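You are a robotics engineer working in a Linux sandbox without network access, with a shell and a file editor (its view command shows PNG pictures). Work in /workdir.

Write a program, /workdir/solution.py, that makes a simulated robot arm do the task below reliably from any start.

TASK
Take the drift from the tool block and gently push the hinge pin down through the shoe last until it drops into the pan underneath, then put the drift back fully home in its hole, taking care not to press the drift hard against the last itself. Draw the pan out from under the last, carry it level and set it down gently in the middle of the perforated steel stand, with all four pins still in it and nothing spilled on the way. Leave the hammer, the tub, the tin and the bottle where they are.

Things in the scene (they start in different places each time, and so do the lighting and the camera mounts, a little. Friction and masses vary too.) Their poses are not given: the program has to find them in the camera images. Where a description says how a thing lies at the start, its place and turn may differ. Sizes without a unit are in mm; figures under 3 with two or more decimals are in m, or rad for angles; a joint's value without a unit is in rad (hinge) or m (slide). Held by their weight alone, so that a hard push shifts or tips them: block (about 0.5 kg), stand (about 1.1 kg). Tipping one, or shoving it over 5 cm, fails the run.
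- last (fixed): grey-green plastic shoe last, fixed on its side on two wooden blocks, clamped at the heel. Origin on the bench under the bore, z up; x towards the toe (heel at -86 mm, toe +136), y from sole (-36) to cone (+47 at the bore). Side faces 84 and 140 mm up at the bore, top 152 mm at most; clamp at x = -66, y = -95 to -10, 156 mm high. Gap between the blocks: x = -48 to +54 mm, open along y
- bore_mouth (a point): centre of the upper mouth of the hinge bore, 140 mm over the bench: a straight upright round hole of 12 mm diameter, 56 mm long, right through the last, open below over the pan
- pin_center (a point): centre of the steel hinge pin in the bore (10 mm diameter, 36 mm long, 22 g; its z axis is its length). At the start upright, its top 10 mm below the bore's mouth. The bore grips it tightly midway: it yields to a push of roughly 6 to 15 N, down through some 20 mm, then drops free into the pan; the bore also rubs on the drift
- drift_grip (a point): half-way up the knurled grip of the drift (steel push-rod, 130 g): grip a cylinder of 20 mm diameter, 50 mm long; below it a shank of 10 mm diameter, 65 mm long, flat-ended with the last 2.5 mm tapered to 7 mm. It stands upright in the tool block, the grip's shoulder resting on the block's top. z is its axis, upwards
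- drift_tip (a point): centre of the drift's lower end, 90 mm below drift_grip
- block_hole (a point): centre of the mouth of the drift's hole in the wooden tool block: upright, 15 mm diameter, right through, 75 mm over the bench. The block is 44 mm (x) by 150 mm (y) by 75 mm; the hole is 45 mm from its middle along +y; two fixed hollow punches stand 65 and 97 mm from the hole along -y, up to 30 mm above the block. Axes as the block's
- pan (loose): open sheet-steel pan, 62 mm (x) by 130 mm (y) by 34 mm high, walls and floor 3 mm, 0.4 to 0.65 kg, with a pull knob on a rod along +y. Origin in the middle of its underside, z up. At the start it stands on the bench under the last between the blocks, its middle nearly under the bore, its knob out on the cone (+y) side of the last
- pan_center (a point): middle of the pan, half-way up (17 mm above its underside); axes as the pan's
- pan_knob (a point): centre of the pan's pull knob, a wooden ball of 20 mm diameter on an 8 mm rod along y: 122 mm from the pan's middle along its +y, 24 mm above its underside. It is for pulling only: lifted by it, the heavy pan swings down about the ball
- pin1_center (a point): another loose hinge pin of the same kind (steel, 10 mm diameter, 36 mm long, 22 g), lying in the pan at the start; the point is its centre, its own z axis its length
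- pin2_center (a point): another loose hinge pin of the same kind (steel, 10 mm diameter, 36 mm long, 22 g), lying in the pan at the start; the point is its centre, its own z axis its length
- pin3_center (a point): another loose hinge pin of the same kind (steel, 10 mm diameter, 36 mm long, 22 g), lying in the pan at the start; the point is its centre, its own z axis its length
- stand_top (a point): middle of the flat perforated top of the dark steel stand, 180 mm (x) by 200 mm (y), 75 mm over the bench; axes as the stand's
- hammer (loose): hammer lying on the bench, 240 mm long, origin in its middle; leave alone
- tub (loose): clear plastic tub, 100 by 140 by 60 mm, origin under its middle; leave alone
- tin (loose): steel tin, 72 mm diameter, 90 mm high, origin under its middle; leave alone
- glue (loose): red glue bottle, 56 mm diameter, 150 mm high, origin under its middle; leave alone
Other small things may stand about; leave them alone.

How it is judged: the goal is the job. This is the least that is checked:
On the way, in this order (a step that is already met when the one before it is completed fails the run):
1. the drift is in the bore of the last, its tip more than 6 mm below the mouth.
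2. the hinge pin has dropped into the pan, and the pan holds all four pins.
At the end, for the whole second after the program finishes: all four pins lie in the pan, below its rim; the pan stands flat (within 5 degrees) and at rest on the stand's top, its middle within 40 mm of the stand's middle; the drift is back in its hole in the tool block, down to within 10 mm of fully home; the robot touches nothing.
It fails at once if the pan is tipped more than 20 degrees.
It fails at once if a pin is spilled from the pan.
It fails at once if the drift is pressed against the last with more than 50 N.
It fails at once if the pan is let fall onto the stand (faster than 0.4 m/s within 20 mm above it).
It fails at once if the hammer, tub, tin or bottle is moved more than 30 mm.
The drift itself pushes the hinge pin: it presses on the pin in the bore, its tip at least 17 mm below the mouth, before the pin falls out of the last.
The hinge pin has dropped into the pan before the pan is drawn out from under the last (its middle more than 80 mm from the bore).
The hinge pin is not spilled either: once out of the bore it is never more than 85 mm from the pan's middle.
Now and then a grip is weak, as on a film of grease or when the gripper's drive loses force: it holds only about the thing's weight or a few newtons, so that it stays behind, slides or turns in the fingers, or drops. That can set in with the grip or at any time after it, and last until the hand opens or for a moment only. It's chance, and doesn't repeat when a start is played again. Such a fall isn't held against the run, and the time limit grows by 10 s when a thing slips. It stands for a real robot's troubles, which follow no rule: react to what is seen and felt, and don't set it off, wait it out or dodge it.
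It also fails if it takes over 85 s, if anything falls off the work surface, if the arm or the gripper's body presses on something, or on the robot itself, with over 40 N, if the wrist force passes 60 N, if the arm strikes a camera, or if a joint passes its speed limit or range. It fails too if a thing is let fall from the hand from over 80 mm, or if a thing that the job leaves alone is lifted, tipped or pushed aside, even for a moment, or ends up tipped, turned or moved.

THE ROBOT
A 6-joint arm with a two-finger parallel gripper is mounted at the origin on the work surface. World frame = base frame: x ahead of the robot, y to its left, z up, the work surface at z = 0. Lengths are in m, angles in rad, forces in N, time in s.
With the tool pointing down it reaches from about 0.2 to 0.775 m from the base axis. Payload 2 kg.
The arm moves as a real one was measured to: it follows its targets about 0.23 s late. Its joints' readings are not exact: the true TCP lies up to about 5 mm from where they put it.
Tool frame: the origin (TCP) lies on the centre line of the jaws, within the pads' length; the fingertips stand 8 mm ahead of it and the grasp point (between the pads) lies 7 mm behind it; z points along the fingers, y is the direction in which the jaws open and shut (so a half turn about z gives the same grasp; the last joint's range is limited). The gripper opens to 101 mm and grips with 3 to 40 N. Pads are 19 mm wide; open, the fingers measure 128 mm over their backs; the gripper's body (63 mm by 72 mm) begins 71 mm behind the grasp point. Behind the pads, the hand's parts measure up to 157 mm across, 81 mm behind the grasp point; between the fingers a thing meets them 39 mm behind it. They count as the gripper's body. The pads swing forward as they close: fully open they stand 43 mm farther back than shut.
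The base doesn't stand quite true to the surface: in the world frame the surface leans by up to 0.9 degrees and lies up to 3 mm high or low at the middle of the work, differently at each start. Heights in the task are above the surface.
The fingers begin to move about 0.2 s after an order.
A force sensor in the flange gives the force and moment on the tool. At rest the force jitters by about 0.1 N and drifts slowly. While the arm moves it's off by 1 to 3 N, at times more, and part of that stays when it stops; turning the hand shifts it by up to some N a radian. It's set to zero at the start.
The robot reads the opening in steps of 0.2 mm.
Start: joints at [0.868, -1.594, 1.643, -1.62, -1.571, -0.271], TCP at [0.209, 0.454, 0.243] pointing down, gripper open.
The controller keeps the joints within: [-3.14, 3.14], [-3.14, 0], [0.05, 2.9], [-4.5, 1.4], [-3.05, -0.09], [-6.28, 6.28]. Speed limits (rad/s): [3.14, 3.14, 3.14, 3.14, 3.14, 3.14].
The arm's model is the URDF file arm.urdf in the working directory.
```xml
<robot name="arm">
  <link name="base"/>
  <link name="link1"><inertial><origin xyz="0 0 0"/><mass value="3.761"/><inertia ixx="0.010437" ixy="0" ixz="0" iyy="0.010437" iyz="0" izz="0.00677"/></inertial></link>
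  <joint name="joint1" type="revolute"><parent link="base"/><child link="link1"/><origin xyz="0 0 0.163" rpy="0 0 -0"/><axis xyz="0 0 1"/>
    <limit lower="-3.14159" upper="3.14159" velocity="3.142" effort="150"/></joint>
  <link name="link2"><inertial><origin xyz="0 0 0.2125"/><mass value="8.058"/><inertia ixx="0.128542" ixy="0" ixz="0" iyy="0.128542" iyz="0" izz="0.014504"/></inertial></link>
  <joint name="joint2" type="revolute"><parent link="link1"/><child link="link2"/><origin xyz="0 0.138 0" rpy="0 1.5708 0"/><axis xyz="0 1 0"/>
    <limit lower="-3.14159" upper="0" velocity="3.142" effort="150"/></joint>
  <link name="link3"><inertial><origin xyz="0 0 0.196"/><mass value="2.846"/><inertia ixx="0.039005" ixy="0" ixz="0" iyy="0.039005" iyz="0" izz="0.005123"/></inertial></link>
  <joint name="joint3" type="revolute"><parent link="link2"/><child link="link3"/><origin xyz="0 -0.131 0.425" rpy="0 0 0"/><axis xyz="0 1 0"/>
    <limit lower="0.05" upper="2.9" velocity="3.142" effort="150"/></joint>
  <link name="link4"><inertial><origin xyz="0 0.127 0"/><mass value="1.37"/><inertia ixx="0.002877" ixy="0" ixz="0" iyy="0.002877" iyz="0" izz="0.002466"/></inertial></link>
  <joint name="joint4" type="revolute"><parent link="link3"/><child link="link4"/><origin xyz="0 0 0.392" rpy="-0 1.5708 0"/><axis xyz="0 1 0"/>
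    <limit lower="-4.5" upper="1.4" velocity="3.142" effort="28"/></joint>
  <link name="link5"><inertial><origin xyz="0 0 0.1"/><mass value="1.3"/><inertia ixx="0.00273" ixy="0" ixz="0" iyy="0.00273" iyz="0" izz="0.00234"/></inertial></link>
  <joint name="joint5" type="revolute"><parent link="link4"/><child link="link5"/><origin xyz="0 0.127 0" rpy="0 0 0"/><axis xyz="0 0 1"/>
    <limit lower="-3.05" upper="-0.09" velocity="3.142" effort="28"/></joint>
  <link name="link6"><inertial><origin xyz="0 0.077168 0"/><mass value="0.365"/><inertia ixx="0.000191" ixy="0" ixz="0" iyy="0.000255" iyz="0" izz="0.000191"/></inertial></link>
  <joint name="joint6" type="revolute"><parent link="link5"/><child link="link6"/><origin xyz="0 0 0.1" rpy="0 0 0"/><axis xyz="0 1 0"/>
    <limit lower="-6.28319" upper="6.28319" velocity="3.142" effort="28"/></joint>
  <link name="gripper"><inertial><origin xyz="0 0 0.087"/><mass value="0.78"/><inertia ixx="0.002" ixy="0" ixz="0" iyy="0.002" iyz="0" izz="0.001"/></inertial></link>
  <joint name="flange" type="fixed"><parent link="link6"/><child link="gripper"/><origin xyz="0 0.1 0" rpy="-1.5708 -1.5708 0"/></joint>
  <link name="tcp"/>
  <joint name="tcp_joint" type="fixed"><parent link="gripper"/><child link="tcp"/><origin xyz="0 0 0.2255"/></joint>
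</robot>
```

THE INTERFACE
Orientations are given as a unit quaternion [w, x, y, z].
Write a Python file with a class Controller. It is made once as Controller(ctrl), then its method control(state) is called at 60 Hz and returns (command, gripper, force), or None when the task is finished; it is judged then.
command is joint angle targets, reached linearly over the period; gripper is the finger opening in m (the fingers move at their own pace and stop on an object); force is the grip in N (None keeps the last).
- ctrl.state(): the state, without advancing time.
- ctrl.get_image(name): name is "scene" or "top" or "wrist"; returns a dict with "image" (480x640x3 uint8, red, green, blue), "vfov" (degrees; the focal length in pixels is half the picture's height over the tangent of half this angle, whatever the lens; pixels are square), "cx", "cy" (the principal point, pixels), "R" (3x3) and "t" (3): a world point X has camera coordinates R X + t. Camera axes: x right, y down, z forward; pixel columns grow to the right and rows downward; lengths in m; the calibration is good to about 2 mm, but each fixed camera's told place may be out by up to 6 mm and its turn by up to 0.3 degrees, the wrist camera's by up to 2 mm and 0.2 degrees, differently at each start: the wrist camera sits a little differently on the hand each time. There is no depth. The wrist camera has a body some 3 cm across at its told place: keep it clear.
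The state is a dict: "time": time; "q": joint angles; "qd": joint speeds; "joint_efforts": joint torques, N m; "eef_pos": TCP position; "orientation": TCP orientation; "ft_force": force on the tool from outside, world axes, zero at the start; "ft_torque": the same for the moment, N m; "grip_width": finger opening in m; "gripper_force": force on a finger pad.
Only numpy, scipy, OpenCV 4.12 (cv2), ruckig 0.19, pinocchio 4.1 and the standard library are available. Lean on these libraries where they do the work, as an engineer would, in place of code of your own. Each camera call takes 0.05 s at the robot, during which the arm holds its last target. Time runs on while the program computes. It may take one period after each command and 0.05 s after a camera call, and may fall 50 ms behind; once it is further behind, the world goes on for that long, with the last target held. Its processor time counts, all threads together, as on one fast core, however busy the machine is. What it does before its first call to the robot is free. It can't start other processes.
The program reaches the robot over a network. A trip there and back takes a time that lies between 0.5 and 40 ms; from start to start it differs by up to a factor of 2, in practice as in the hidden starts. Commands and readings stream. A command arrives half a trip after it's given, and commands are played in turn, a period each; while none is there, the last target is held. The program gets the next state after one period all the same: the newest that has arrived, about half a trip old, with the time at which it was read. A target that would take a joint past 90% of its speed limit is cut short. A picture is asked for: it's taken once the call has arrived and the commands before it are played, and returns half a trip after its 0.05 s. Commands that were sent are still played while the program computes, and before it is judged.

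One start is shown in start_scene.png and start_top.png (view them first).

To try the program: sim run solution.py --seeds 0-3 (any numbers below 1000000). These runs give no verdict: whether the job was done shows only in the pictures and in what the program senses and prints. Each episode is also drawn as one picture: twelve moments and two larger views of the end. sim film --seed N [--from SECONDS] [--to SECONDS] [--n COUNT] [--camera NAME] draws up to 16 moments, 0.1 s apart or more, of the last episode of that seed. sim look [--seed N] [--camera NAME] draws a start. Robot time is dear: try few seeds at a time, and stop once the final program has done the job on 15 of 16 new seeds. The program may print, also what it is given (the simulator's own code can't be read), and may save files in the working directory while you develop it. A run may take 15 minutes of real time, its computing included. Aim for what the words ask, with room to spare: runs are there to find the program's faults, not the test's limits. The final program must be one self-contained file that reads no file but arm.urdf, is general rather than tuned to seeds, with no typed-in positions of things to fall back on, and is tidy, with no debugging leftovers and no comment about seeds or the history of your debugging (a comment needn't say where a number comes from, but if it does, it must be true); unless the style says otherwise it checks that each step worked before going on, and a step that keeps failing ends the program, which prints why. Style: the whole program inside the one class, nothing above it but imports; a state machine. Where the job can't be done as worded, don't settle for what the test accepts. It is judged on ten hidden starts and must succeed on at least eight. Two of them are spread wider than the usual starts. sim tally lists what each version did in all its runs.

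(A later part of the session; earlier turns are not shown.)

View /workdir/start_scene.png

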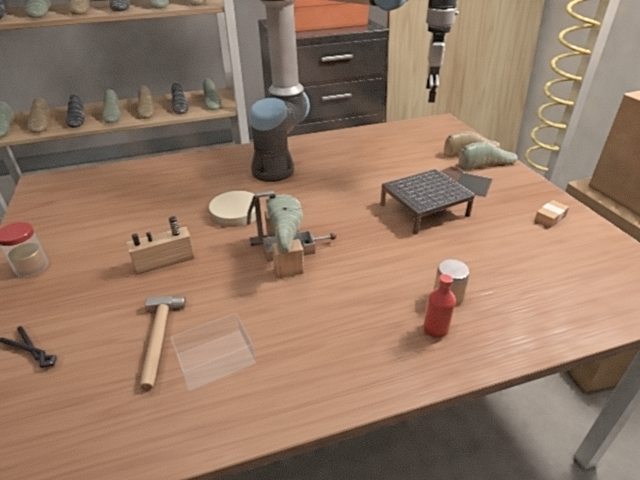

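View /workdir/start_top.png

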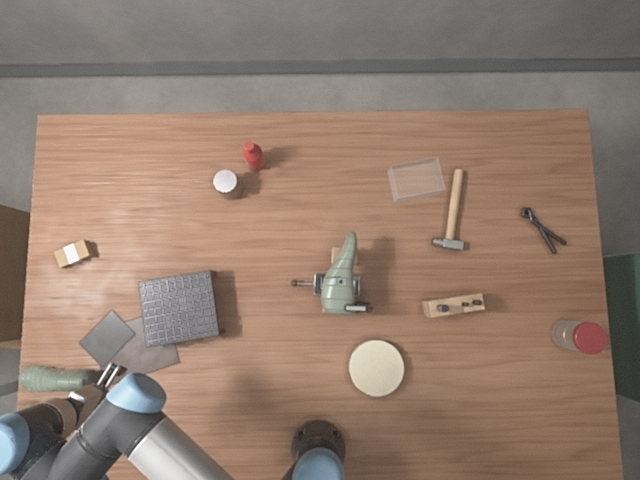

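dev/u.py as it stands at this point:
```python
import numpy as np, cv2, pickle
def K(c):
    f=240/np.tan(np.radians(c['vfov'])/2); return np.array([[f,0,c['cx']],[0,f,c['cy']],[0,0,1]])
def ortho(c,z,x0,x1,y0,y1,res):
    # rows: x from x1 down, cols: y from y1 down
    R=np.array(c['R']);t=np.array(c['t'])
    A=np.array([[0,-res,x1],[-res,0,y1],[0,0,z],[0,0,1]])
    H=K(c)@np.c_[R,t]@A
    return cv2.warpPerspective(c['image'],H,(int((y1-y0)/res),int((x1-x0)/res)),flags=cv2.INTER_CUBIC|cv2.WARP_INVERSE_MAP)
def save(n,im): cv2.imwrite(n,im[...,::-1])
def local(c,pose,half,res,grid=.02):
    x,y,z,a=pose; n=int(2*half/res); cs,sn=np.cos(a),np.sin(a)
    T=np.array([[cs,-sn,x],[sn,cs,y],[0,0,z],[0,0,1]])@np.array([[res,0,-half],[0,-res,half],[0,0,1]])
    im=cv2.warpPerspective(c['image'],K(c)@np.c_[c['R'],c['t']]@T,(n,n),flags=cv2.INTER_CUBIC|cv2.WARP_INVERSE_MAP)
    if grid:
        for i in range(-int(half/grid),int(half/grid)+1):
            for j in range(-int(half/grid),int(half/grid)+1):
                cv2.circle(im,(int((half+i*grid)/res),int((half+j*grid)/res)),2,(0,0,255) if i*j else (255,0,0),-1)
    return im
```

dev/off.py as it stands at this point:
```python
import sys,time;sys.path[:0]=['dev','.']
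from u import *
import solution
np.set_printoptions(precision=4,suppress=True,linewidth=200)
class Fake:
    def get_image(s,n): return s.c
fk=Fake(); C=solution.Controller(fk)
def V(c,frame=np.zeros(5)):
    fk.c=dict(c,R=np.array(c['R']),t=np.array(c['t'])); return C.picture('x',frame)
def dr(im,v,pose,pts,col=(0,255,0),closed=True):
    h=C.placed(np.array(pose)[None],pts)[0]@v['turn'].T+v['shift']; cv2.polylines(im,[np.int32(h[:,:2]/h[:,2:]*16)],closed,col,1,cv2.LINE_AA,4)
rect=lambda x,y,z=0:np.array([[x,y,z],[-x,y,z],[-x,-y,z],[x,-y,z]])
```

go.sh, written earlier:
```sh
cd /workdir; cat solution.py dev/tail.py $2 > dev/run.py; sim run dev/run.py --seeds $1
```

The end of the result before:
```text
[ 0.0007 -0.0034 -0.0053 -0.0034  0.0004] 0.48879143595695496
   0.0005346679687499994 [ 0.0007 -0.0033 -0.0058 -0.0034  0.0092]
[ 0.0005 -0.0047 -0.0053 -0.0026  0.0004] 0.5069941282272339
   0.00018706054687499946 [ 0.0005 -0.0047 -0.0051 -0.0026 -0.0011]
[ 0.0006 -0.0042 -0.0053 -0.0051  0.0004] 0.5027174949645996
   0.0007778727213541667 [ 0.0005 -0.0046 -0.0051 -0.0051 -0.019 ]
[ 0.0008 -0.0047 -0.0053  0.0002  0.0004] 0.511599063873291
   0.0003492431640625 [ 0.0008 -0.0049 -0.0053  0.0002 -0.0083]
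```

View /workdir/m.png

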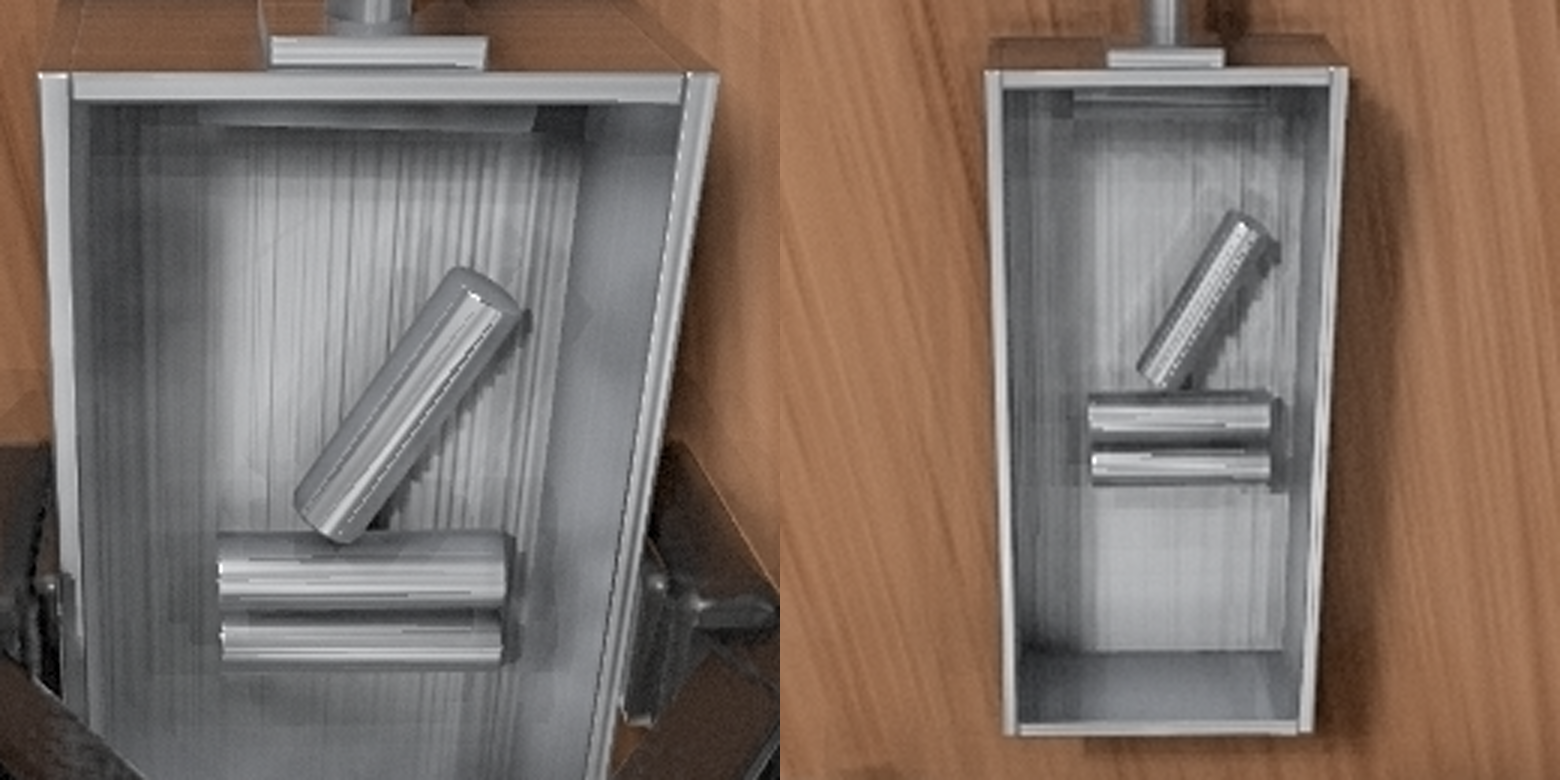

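```bash
cd /workdir; bash dev/go.sh 1,3,34 || true
```

```text
seed 1: ran (60.78 s, 1.21 s of it while the program computed)
  peaks (forces smoothed over 0.04 s; joint_speed as a share of its limit): {'wrist_N': 10.4, 'joint_speed': 0.42}
  printed:
    data/r002.pkl
      0.0 s  survey
      0.0 s  measure_bore
         locate bore_model [ 0.564   0.0045  0.1404 -0.1191  0.    ] d [-0.0004 -0.0037  0.0004  0.    ] 0.7
      3.6 s  grasp_drift
         locate drift_top_model [ 0.4476 -0.4277  0.1254 -0.1191  0.    ] d [ 0.0073 -0.0029 -0.      0.    ] 0.71
      9.0 s  lift_drift
         held 10.0 False [-0.0009 -0.0006  0.0322  0.     -0.0001] 0.0002
         held 11.8 True [-0.0015 -0.0004  0.0331  0.     -0.0064] 0.0009
     11.8 s  enter_bore
         held 13.9 True [-0.0014 -0.0005  0.0331  0.     -0.0052] 0.0
         held 16.9 False [-0.0014 -0.0005  0.0326  0.     -0.0052] 0.0005
     16.9 s  push_pin
         held 20.6 False [-0.0014 -0.0005  0.0328  0.     -0.0052] 0.0002
     20.6 s  drift 47 mm deep, push 7 N
     20.6 s  lift_drift
         held 21.6 False [-0.0014 -0.0005  0.0329  0.     -0.0052] 0.0001
         held 23.0 True [-0.0016 -0.0006  0.0327  0.     -0.0011] 0.0001
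     23.0 s  stow_drift
         held 25.6 True [-0.0014 -0.0005  0.0332  0.     -0.0046] 0.0005
         held 28.9 False [-0.0014 -0.0005  0.0325  0.     -0.0046] 0.0007
         press stop 31.2 0.0909 0.0925 [-0.5823  0.911   4.3358]
     31.6 s  check_drift
         locate drift_top_model [ 0.4477 -0.4277  0.1249 -0.1191  0.    ] d [ 0.0007  0.0004 -0.0005  0.    ] 0.69
     34.1 s  measure_pan
         locate pan_model [ 0.5633 -0.0036 -0.0034 -0.092   0.    ] d [-0.0007 -0.0081 -0.0038  0.0271] 0.49
     37.9 s  draw_pan
     45.0 s  measure_pan
         locate pan_model [ 0.6381  0.1341 -0.0003 -0.7165 -0.0007] d [-0.      0.0009  0.003   0.0129] 0.77
     47.5 s  grasp_pan
         pan held [-0.0016 -0.0022 -0.0084 -0.0007  0.0361] 0.0027 [ 0.0891  0.4735 -6.2821]
     51.3 s  carry_pan
         pan held [-0.0016 -0.0019 -0.0091 -0.0007  0.0491] 0.0007 [ 0.2371 -0.0737 -5.9553]
     54.1 s  set_down
         press stop 56.3 0.0724 0.0832 [-1.4396 -0.1211  6.5202]
     56.7 s  check_pan
         locate pan_model [ 0.5178  0.3224  0.0754 -0.7674  0.    ] d [ 0.0015 -0.002  -0.     -0.0509] 0.29
     59.3 s  done: the pan stands 3 mm from the stand's middle
seed 3: ran (70.49 s, 1.12 s of it while the program computed)
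  peaks (forces smoothed over 0.04 s; joint_speed as a share of its limit): {'wrist_N': 11.59, 'joint_speed': 0.45}
  printed:
    data/r003.pkl
      0.0 s  survey
      0.0 s  measure_bore
         locate bore_model [ 0.5932 -0.0843  0.1383 -0.0263  0.    ] d [-0.0048  0.009  -0.0017  0.    ] 0.73
      3.7 s  grasp_drift
         locate drift_top_model [ 0.4209 -0.3679  0.1186 -0.0263  0.    ] d [ 0.006   0.     -0.0046  0.    ] 0.82
      9.0 s  lift_drift
         held 9.9 False [-0.0001 -0.0001  0.0326  0.     -0.0001] 0.0001
         held 11.7 True [ 0.      0.0001  0.033   0.     -0.0057] 0.0004
     11.7 s  enter_bore
         held 13.5 True [ 0.0002 -0.      0.0325  0.     -0.0018] 0.0005
         held 16.6 False [ 0.0002 -0.      0.0324  0.     -0.0018] 0.0001
     16.6 s  push_pin
         held 20.3 False [ 0.0002 -0.      0.0325  0.     -0.0018] 0.0002
     20.3 s  drift 47 mm deep, push 7 N
     20.3 s  lift_drift
         held 21.2 False [ 0.0002 -0.      0.0327  0.     -0.0018] 0.0002
         held 22.7 True [ 0.     -0.0002  0.0327  0.      0.0056] 0.0
     22.7 s  stow_drift
         held 25.1 True [ 0.0001 -0.0002  0.0324  0.      0.0046] 0.0003
         held 28.5 False [ 0.0001 -0.0002  0.0325  0.      0.0046] 0.0001
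         press stop 30.8 0.0842 0.0858 [-0.723   0.6973  5.5944]
     31.3 s  check_drift
         locate drift_top_model [ 0.4215 -0.3678  0.1185 -0.0263  0.    ] d [-0.0007  0.0001 -0.0002  0.    ] 0.82
     33.7 s  measure_pan
         locate pan_model [ 0.5912 -0.0866 -0.0056  0.0153  0.    ] d [-0.002  -0.0023 -0.0039  0.0416] 0.51
     37.4 s  draw_pan
     46.7 s  measure_pan
         locate pan_model [ 0.4857  0.0267 -0.0034  1.1459  0.0001] d [-0.0053 -0.01    0.0022 -0.0869] 0.78
     49.1 s  draw_pan
     54.2 s  measure_pan
         locate pan_model [ 0.458   0.0369 -0.0037  1.2247  0.0001] d [-0.0006 -0.0002 -0.0003 -0.0003] 0.78
     56.6 s  grasp_pan
         pan held [-0.0004 -0.0037 -0.0081 -0.0078  0.0264] 0.0027 [ 0.4939  0.1887 -5.8501]
     60.2 s  carry_pan
         pan held [-0.0004 -0.0023 -0.0161 -0.0078  0.089 ] 0.0081 [ 0.0774 -0.164  -5.2091]
     63.4 s  set_down
         press stop 66.1 0.0772 0.081 [-0.3071 -0.6098  6.0802]
     66.5 s  check_pan
         locate pan_model [0.5883 0.2604 0.0741 1.2275 0.    ] d [0.0003 0.0004 0.0008 0.0028] 0.5
     69.0 s  done: the pan stands 1 mm from the stand's middle
seed 34: ran (58.31 s, 1.05 s of it while the program computed)
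  peaks (forces smoothed over 0.04 s; joint_speed as a share of its limit): {'wrist_N': 9.29, 'joint_speed': 0.46}
  printed:
    data/r001.pkl
      0.0 s  survey
      0.0 s  measure_bore
         locate bore_model [ 0.5656 -0.0619  0.1376 -0.0226  0.    ] d [ 0.0002  0.0109 -0.0024  0.    ] 0.84
      3.6 s  grasp_drift
         locate drift_top_model [ 0.4697 -0.27    0.1203 -0.0226  0.    ] d [ 0.0022 -0.0045 -0.0023  0.    ] 0.8
      8.7 s  lift_drift
         held 9.6 False [-0.001  -0.0008  0.0326  0.     -0.0001] 0.0001
         held 11.4 True [-0.0002 -0.0008  0.0326  0.     -0.0001] 0.0
     11.4 s  enter_bore
         held 12.9 True [-0.0003 -0.0009  0.033   0.      0.0058] 0.0004
         held 15.9 False [-0.0003 -0.0009  0.0323  0.      0.0058] 0.0007
     15.9 s  push_pin
         held 19.6 False [-0.0003 -0.0009  0.0323  0.      0.0058] 0.0001
     19.6 s  drift 48 mm deep, push 6 N
     19.6 s  lift_drift
         held 20.6 False [-0.0003 -0.0009  0.0323  0.      0.0058] 0.0001
         held 22.1 True [-0.0007 -0.0008  0.0336  0.      0.0013] 0.0012
     22.1 s  stow_drift
         held 24.1 True [-0.0005 -0.0006  0.0328  0.     -0.0046] 0.0008
         held 27.5 False [-0.0005 -0.0006  0.0325  0.     -0.0046] 0.0003
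         press stop 29.8 0.0858 0.0874 [-1.1034  0.6208  5.883 ]
     30.2 s  check_drift
         locate drift_top_model [ 0.4703 -0.2692  0.1212 -0.0226  0.    ] d [0.0003 0.0008 0.0009 0.    ] 0.81
     32.6 s  measure_pan
         locate pan_model [ 0.5621 -0.0656 -0.0057  0.0028  0.    ] d [-0.0035 -0.0038 -0.0034  0.0254] 0.57
     36.1 s  draw_pan
     42.2 s  measure_pan
         locate pan_model [ 0.5617  0.0783 -0.0024  0.0095 -0.0003] d [-0.0003  0.0005  0.0033  0.0068] 0.85
     44.6 s  grasp_pan
         pan held [-0.0009 -0.0045 -0.0055 -0.0016 -0.0009] 0.0001 [-0.3823  0.255  -5.8303]
     48.2 s  carry_pan
         pan held [-0.0009 -0.0028 -0.0126 -0.0016  0.0733] 0.0072 [-0.1837  0.0209 -5.5859]
     51.7 s  set_down
         press stop 54.1 0.073 0.0797 [-1.6496 -0.8838  7.6218]
     54.5 s  check_pan
         locate pan_model [0.4171 0.4182 0.0694 0.018  0.    ] d [ 0.0006 -0.0008 -0.0032  0.0085] 0.55
     56.8 s  done: the pan stands 1 mm from the stand's middle
seed 1 drawn, picture: /workdir/pics/film_7_1.png
seed 3 drawn, picture: /workdir/pics/film_7_3.png
seed 34 drawn, picture: /workdir/pics/film_7_34.png
3 run
```

```bash
cd /workdir; python3 - <<'E'
import sys;sys.path.insert(0,'dev')
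from u import *
rows=[]
for r in (2,3,1):
    pics,log=pickle.load(open(f'data/r00{r}.pkl','rb'))
    ims=[c['image'][:420,80:560] for c in pics if c['tag'] in('grasp_pan','carry_pan','check_pan')]
    rows.append(np.hstack([ims[i] for i in (0,1,2,4)]))
save('m.png',np.vstack(rows))
E
```

View /workdir/m.png

View /workdir/pics/film_7_3.png

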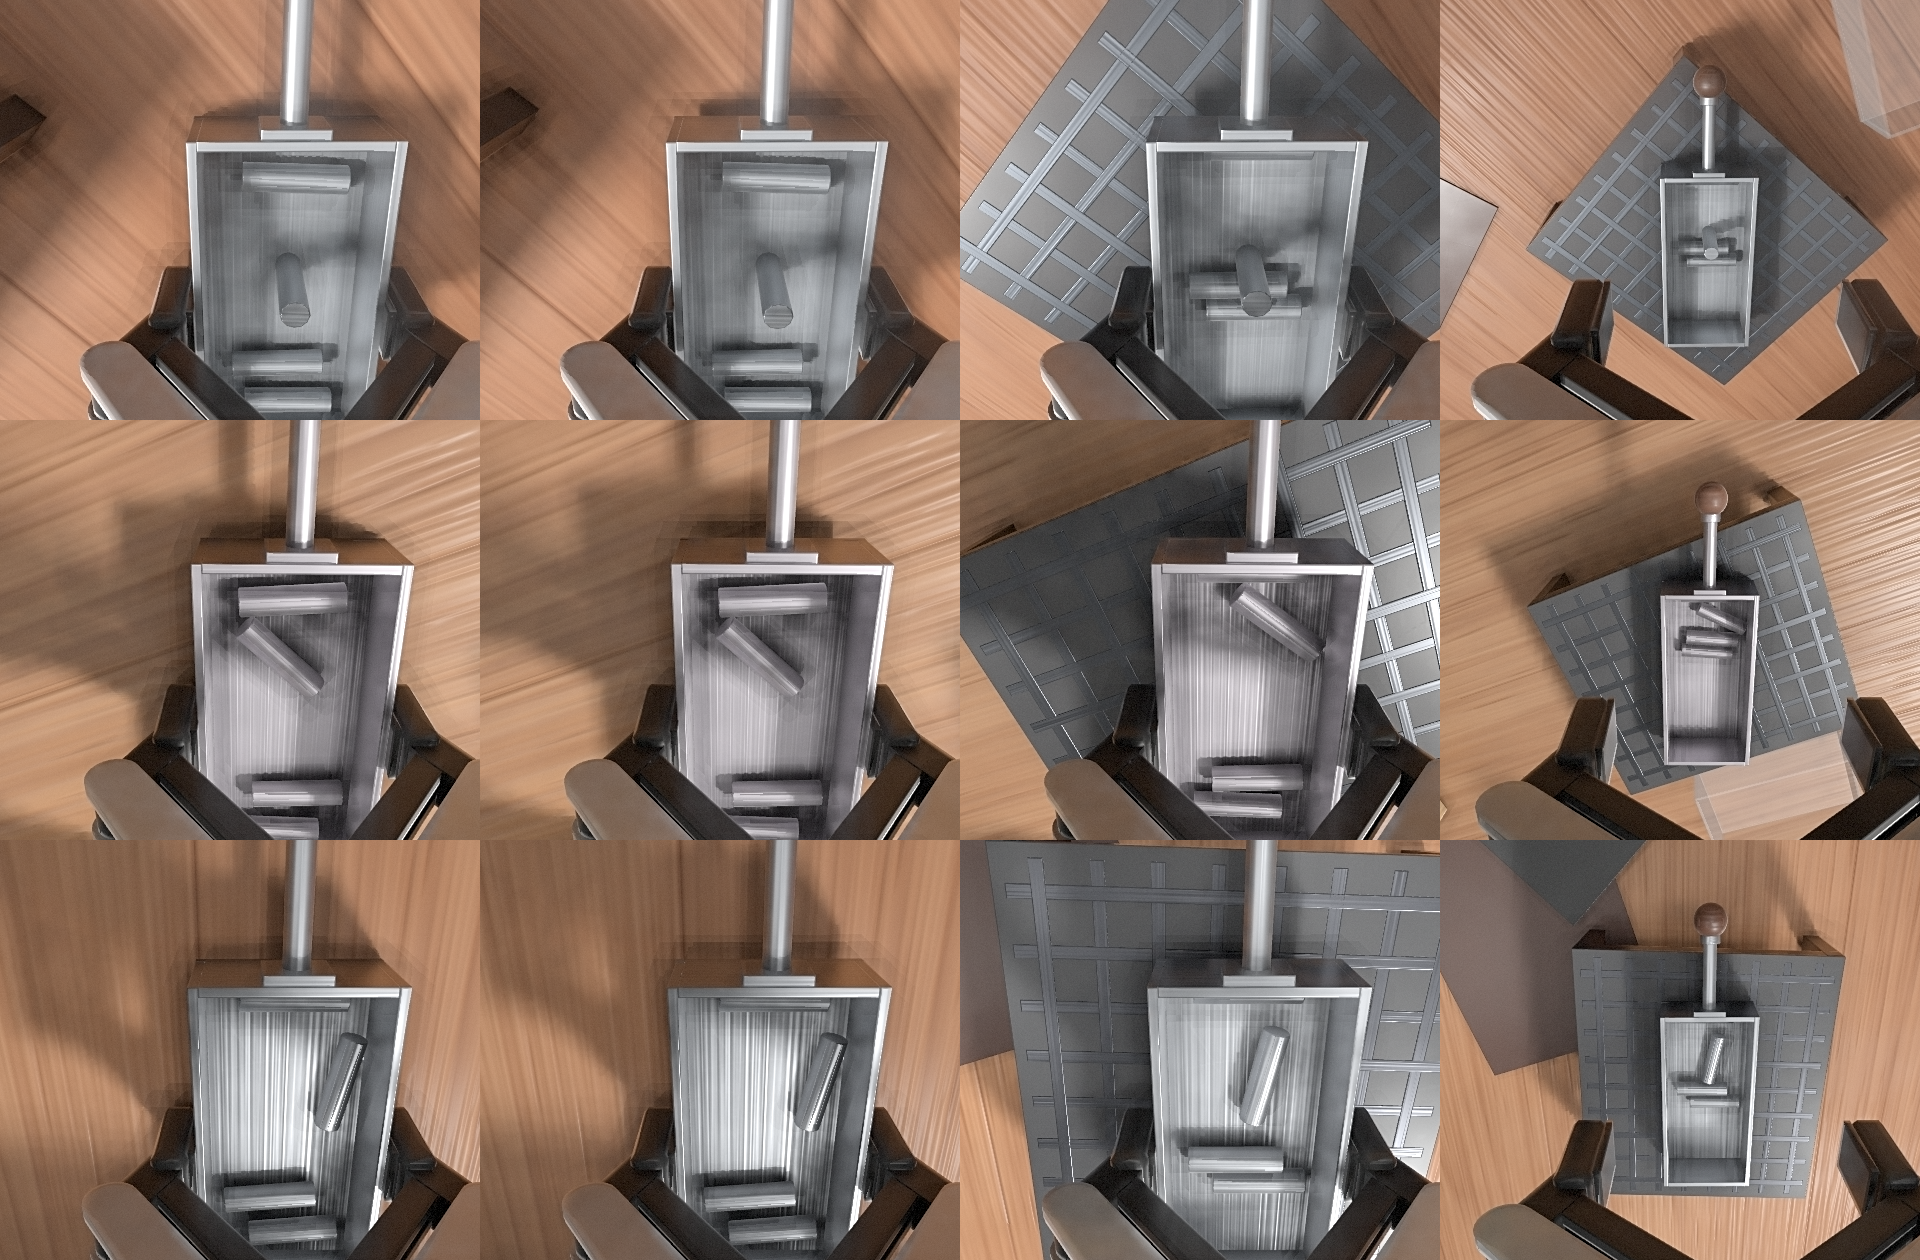

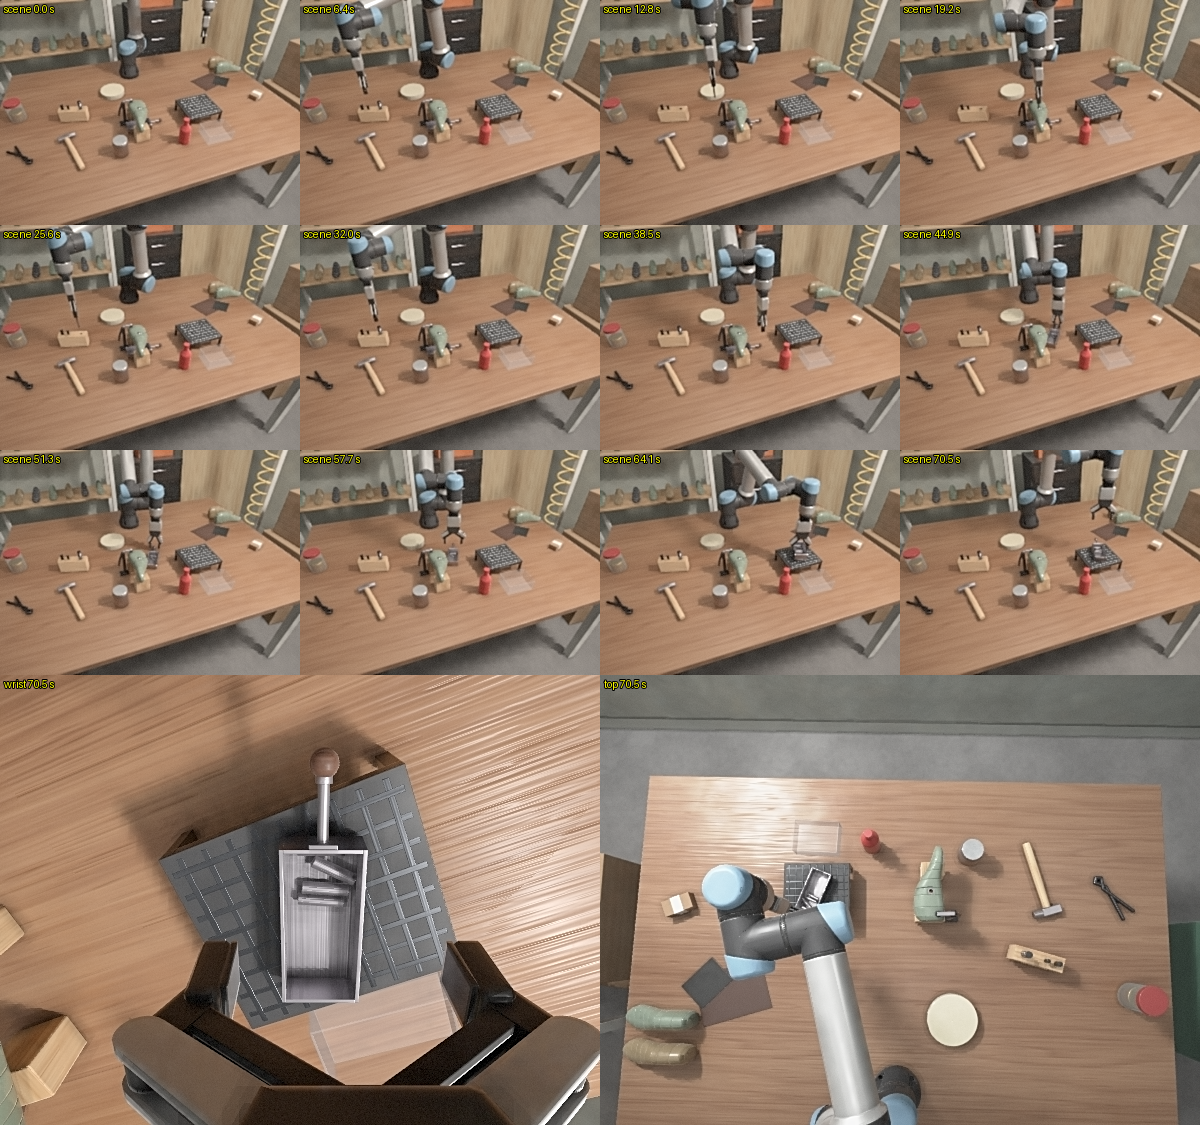

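```bash
cd /workdir; cat > dev/t3.py <<'E'
from off import *
def old(v,p): return C.pan_model(v,p)
def new(view,poses,self=C):
    blur = 0.003 * np.linalg.norm(view["eye"] - poses[0, :3] - [0, 0, 0.034])
    def rim(grow): return self.frame(0.031, 0.065, grow,12,.94) + [0, 0, 0.034]
    def rod(grow): return np.array([[x * (0.0038 + grow), y, 0.024] for x in (-1, 1) for y in np.linspace(0.075, 0.105, 4)])
    out = self.step(view, poses, np.r_[rim(-blur),rod(-1.5*blur)], np.r_[rim(blur),rod(1.5*blur)])
    inn = self.step(view, poses, rim(-.003+blur), rim(-.003-blur))
    steel = np.tanh((out[..., 1] + out[..., 2] - 0.6 * out[..., 0]) / 0.6).mean(1)
    lip = np.tanh(-inn[...,0]/.4).mean(1)
    ball = self.step(view, poses, self.ring(0.009, 12, arc=5) + self.KNOB[:3], self.ring(0.0115, 12, arc=5) + self.KNOB[:3])
    return 0.55 * steel + .3*lip+ 0.15 * np.tanh(np.linalg.norm(ball,axis=-1) / 0.3).mean(1)
for name,m in (('old',old),('new',new)):
  print(name)
  for r,g0,g1,g2 in ((2,[.5633,-.0036,-.003,-.092,0],[.6381,.1341,0,-.7165,0],[.5178,.3224,.075,-.72,0]),(3,[.5912,-.0866,-.005,.015,0],[.458,.0369,-.0037,1.2247,0],[.5883,.2604,.074,1.2275,0]),(1,[.5621,-.0656,-.005,0,0],[.5617,.0783,-.0024,.0095,0],[.4171,.4182,.0694,.018,0])):
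    pics,log=pickle.load(open(f'data/r00{r}.pkl','rb'))
    M=[c for c in pics if c['tag']=='measure_pan'];E=[c for c in pics if c['tag']=='check_pan'];G=[c for c in pics if c['tag'] in('grasp_pan','carry_pan')]
    for cs,g in ((M[:2],g0),(E,g2),(M[-2:],g1)):
        p,sc=C.locate(m,[V(c) for c in cs],np.array(g)+[.005,-.007,.004,.05,0],.03,.2);print(' loc',p,round(sc,2))
    pads=.022*C.UP
    for i,c in enumerate(G):
        C.now=c['state'];C.target=p;fk.c=c;v=C.picture('w',C.hand())
        if i==0:
            h,sc=C.search(lambda q:m(v,q),C.relative(C.hand(),p),[.003,.003,0,.04,0],.0006);print('   ref',h,round(sc,3));b=C.compose(h,pads)
        a,sc=C.search(lambda q:m(v,C.compose_all(q,-pads)),b-.01*C.UP,[0,0,.014,0,.3],.001);print('   ',(a-b)[[2,4]],round(sc,3),m(v,h[None]).round(3))
L=np.array(log)
from scipy.optimize import least_squares
from scipy.signal import lsim
t=np.arange(L[0,0],L[-1,0],1/240);u=np.interp(t,L[:,0],L[:,3]);y=np.interp(t,L[:,0],L[:,6])
def f(x): return lsim(([1],np.polymul([x[1],1],[x[2],1])),np.interp(t-x[0],t,u)-u[0],t-t[0])[1]+u[0]-y
r=least_squares(f,[.1,.08,.03]);print(r.x,r.fun.std())
E
python3 dev/t3.py
```

```text
old
 loc [ 0.5633 -0.0032 -0.0025 -0.0923  0.    ] 0.49
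 loc [ 0.5152  0.3233  0.076  -0.7107  0.    ] 0.4
 loc [ 0.638   0.1341 -0.0007 -0.7168  0.    ] 0.77
   ref [-0.0019 -0.0037 -0.006  -0.0037 -0.0003] 0.423
    [-0.0009  0.0086] 0.429 [0.423]
    [-0.0034  0.031 ] 0.431 [0.426]
    [-0.0007  0.0021] 0.276 [0.262]
 loc [ 0.5913 -0.0865 -0.005   0.016   0.    ] 0.51
 loc [0.585  0.2615 0.0749 1.2274 0.    ] 0.42
 loc [ 0.4579  0.037  -0.0035  1.2251  0.    ] 0.78
   ref [-0.0004 -0.0043 -0.0052 -0.0072  0.0011] 0.481
    [ 0.0002 -0.0037] 0.483 [0.481]
    [-0.0028  0.0218] 0.47 [0.462]
    [-0.0111  0.088 ] 0.372 [0.349]
 loc [ 0.5622 -0.0655 -0.0053  0.0034  0.    ] 0.57
 loc [0.4171 0.4182 0.0694 0.0168 0.    ] 0.55
 loc [ 0.5617  0.0783 -0.0025  0.009   0.    ] 0.84
   ref [-0.0009 -0.0044 -0.0055 -0.0014  0.0004] 0.481
    [-0.0002  0.0018] 0.485 [0.481]
    [-0.0017  0.0144] 0.492 [0.493]
    [-0.0071  0.0735] 0.311 [0.279]
new
 loc [ 0.5631 -0.003  -0.0004 -0.0885  0.    ] 0.41
 loc [ 0.5151  0.3233  0.0756 -0.7088  0.    ] 0.58
 loc [ 0.638   0.1343 -0.0005 -0.715   0.    ] 0.74
   ref [-0.0014 -0.0035 -0.0059  0.0058 -0.0003] 0.371
    [-0.0091  0.0786] 0.395 [0.371]
    [-0.0089  0.0808] 0.385 [0.345]
    [-0.0091  0.0786] 0.286 [0.226]
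 loc [ 0.5905 -0.0863 -0.0038  0.0059  0.    ] 0.44
 loc [0.588  0.2605 0.0743 1.2274 0.    ] 0.65
 loc [ 0.4587  0.037  -0.0047  1.221   0.    ] 0.76
   ref [ 0.0002 -0.0046 -0.0064 -0.0009  0.0011] 0.395
    [ 0.0005 -0.0065] 0.401 [0.395]
    [ 0.0002 -0.0075] 0.393 [0.389]
    [-0.0001 -0.0082] 0.338 [0.33]
 loc [ 0.563  -0.0657 -0.0046  0.0101  0.    ] 0.44
 loc [0.4169 0.4185 0.074  0.0116 0.    ] 0.65
 loc [ 0.5622  0.077  -0.0049  0.008   0.    ] 0.74
   ref [-0.0003 -0.0058 -0.0079  0.0003  0.0004] 0.388
    [ 0.0013 -0.013 ] 0.404 [0.388]
    [ 0.0011 -0.0109] 0.399 [0.379]
    [ 0.002  -0.0215] 0.279 [0.258]
[0.0756 0.1186 0.0535] 0.00022457980776125993
scipy/signal/_ltisys.py:1970: RuntimeWarning: overflow encountered in matmul
  xout[i] = xout[i-1] @ Ad + U[i-1] @ Bd0 + U[i] @ Bd1
scipy/signal/_ltisys.py:1972: RuntimeWarning: overflow encountered in matmul
  yout = squeeze(xout @ C.T) + squeeze(U @ D.T)
scipy/signal/_ltisys.py:1972: RuntimeWarning: invalid value encountered in matmul
  yout = squeeze(xout @ C.T) + squeeze(U @ D.T)
```

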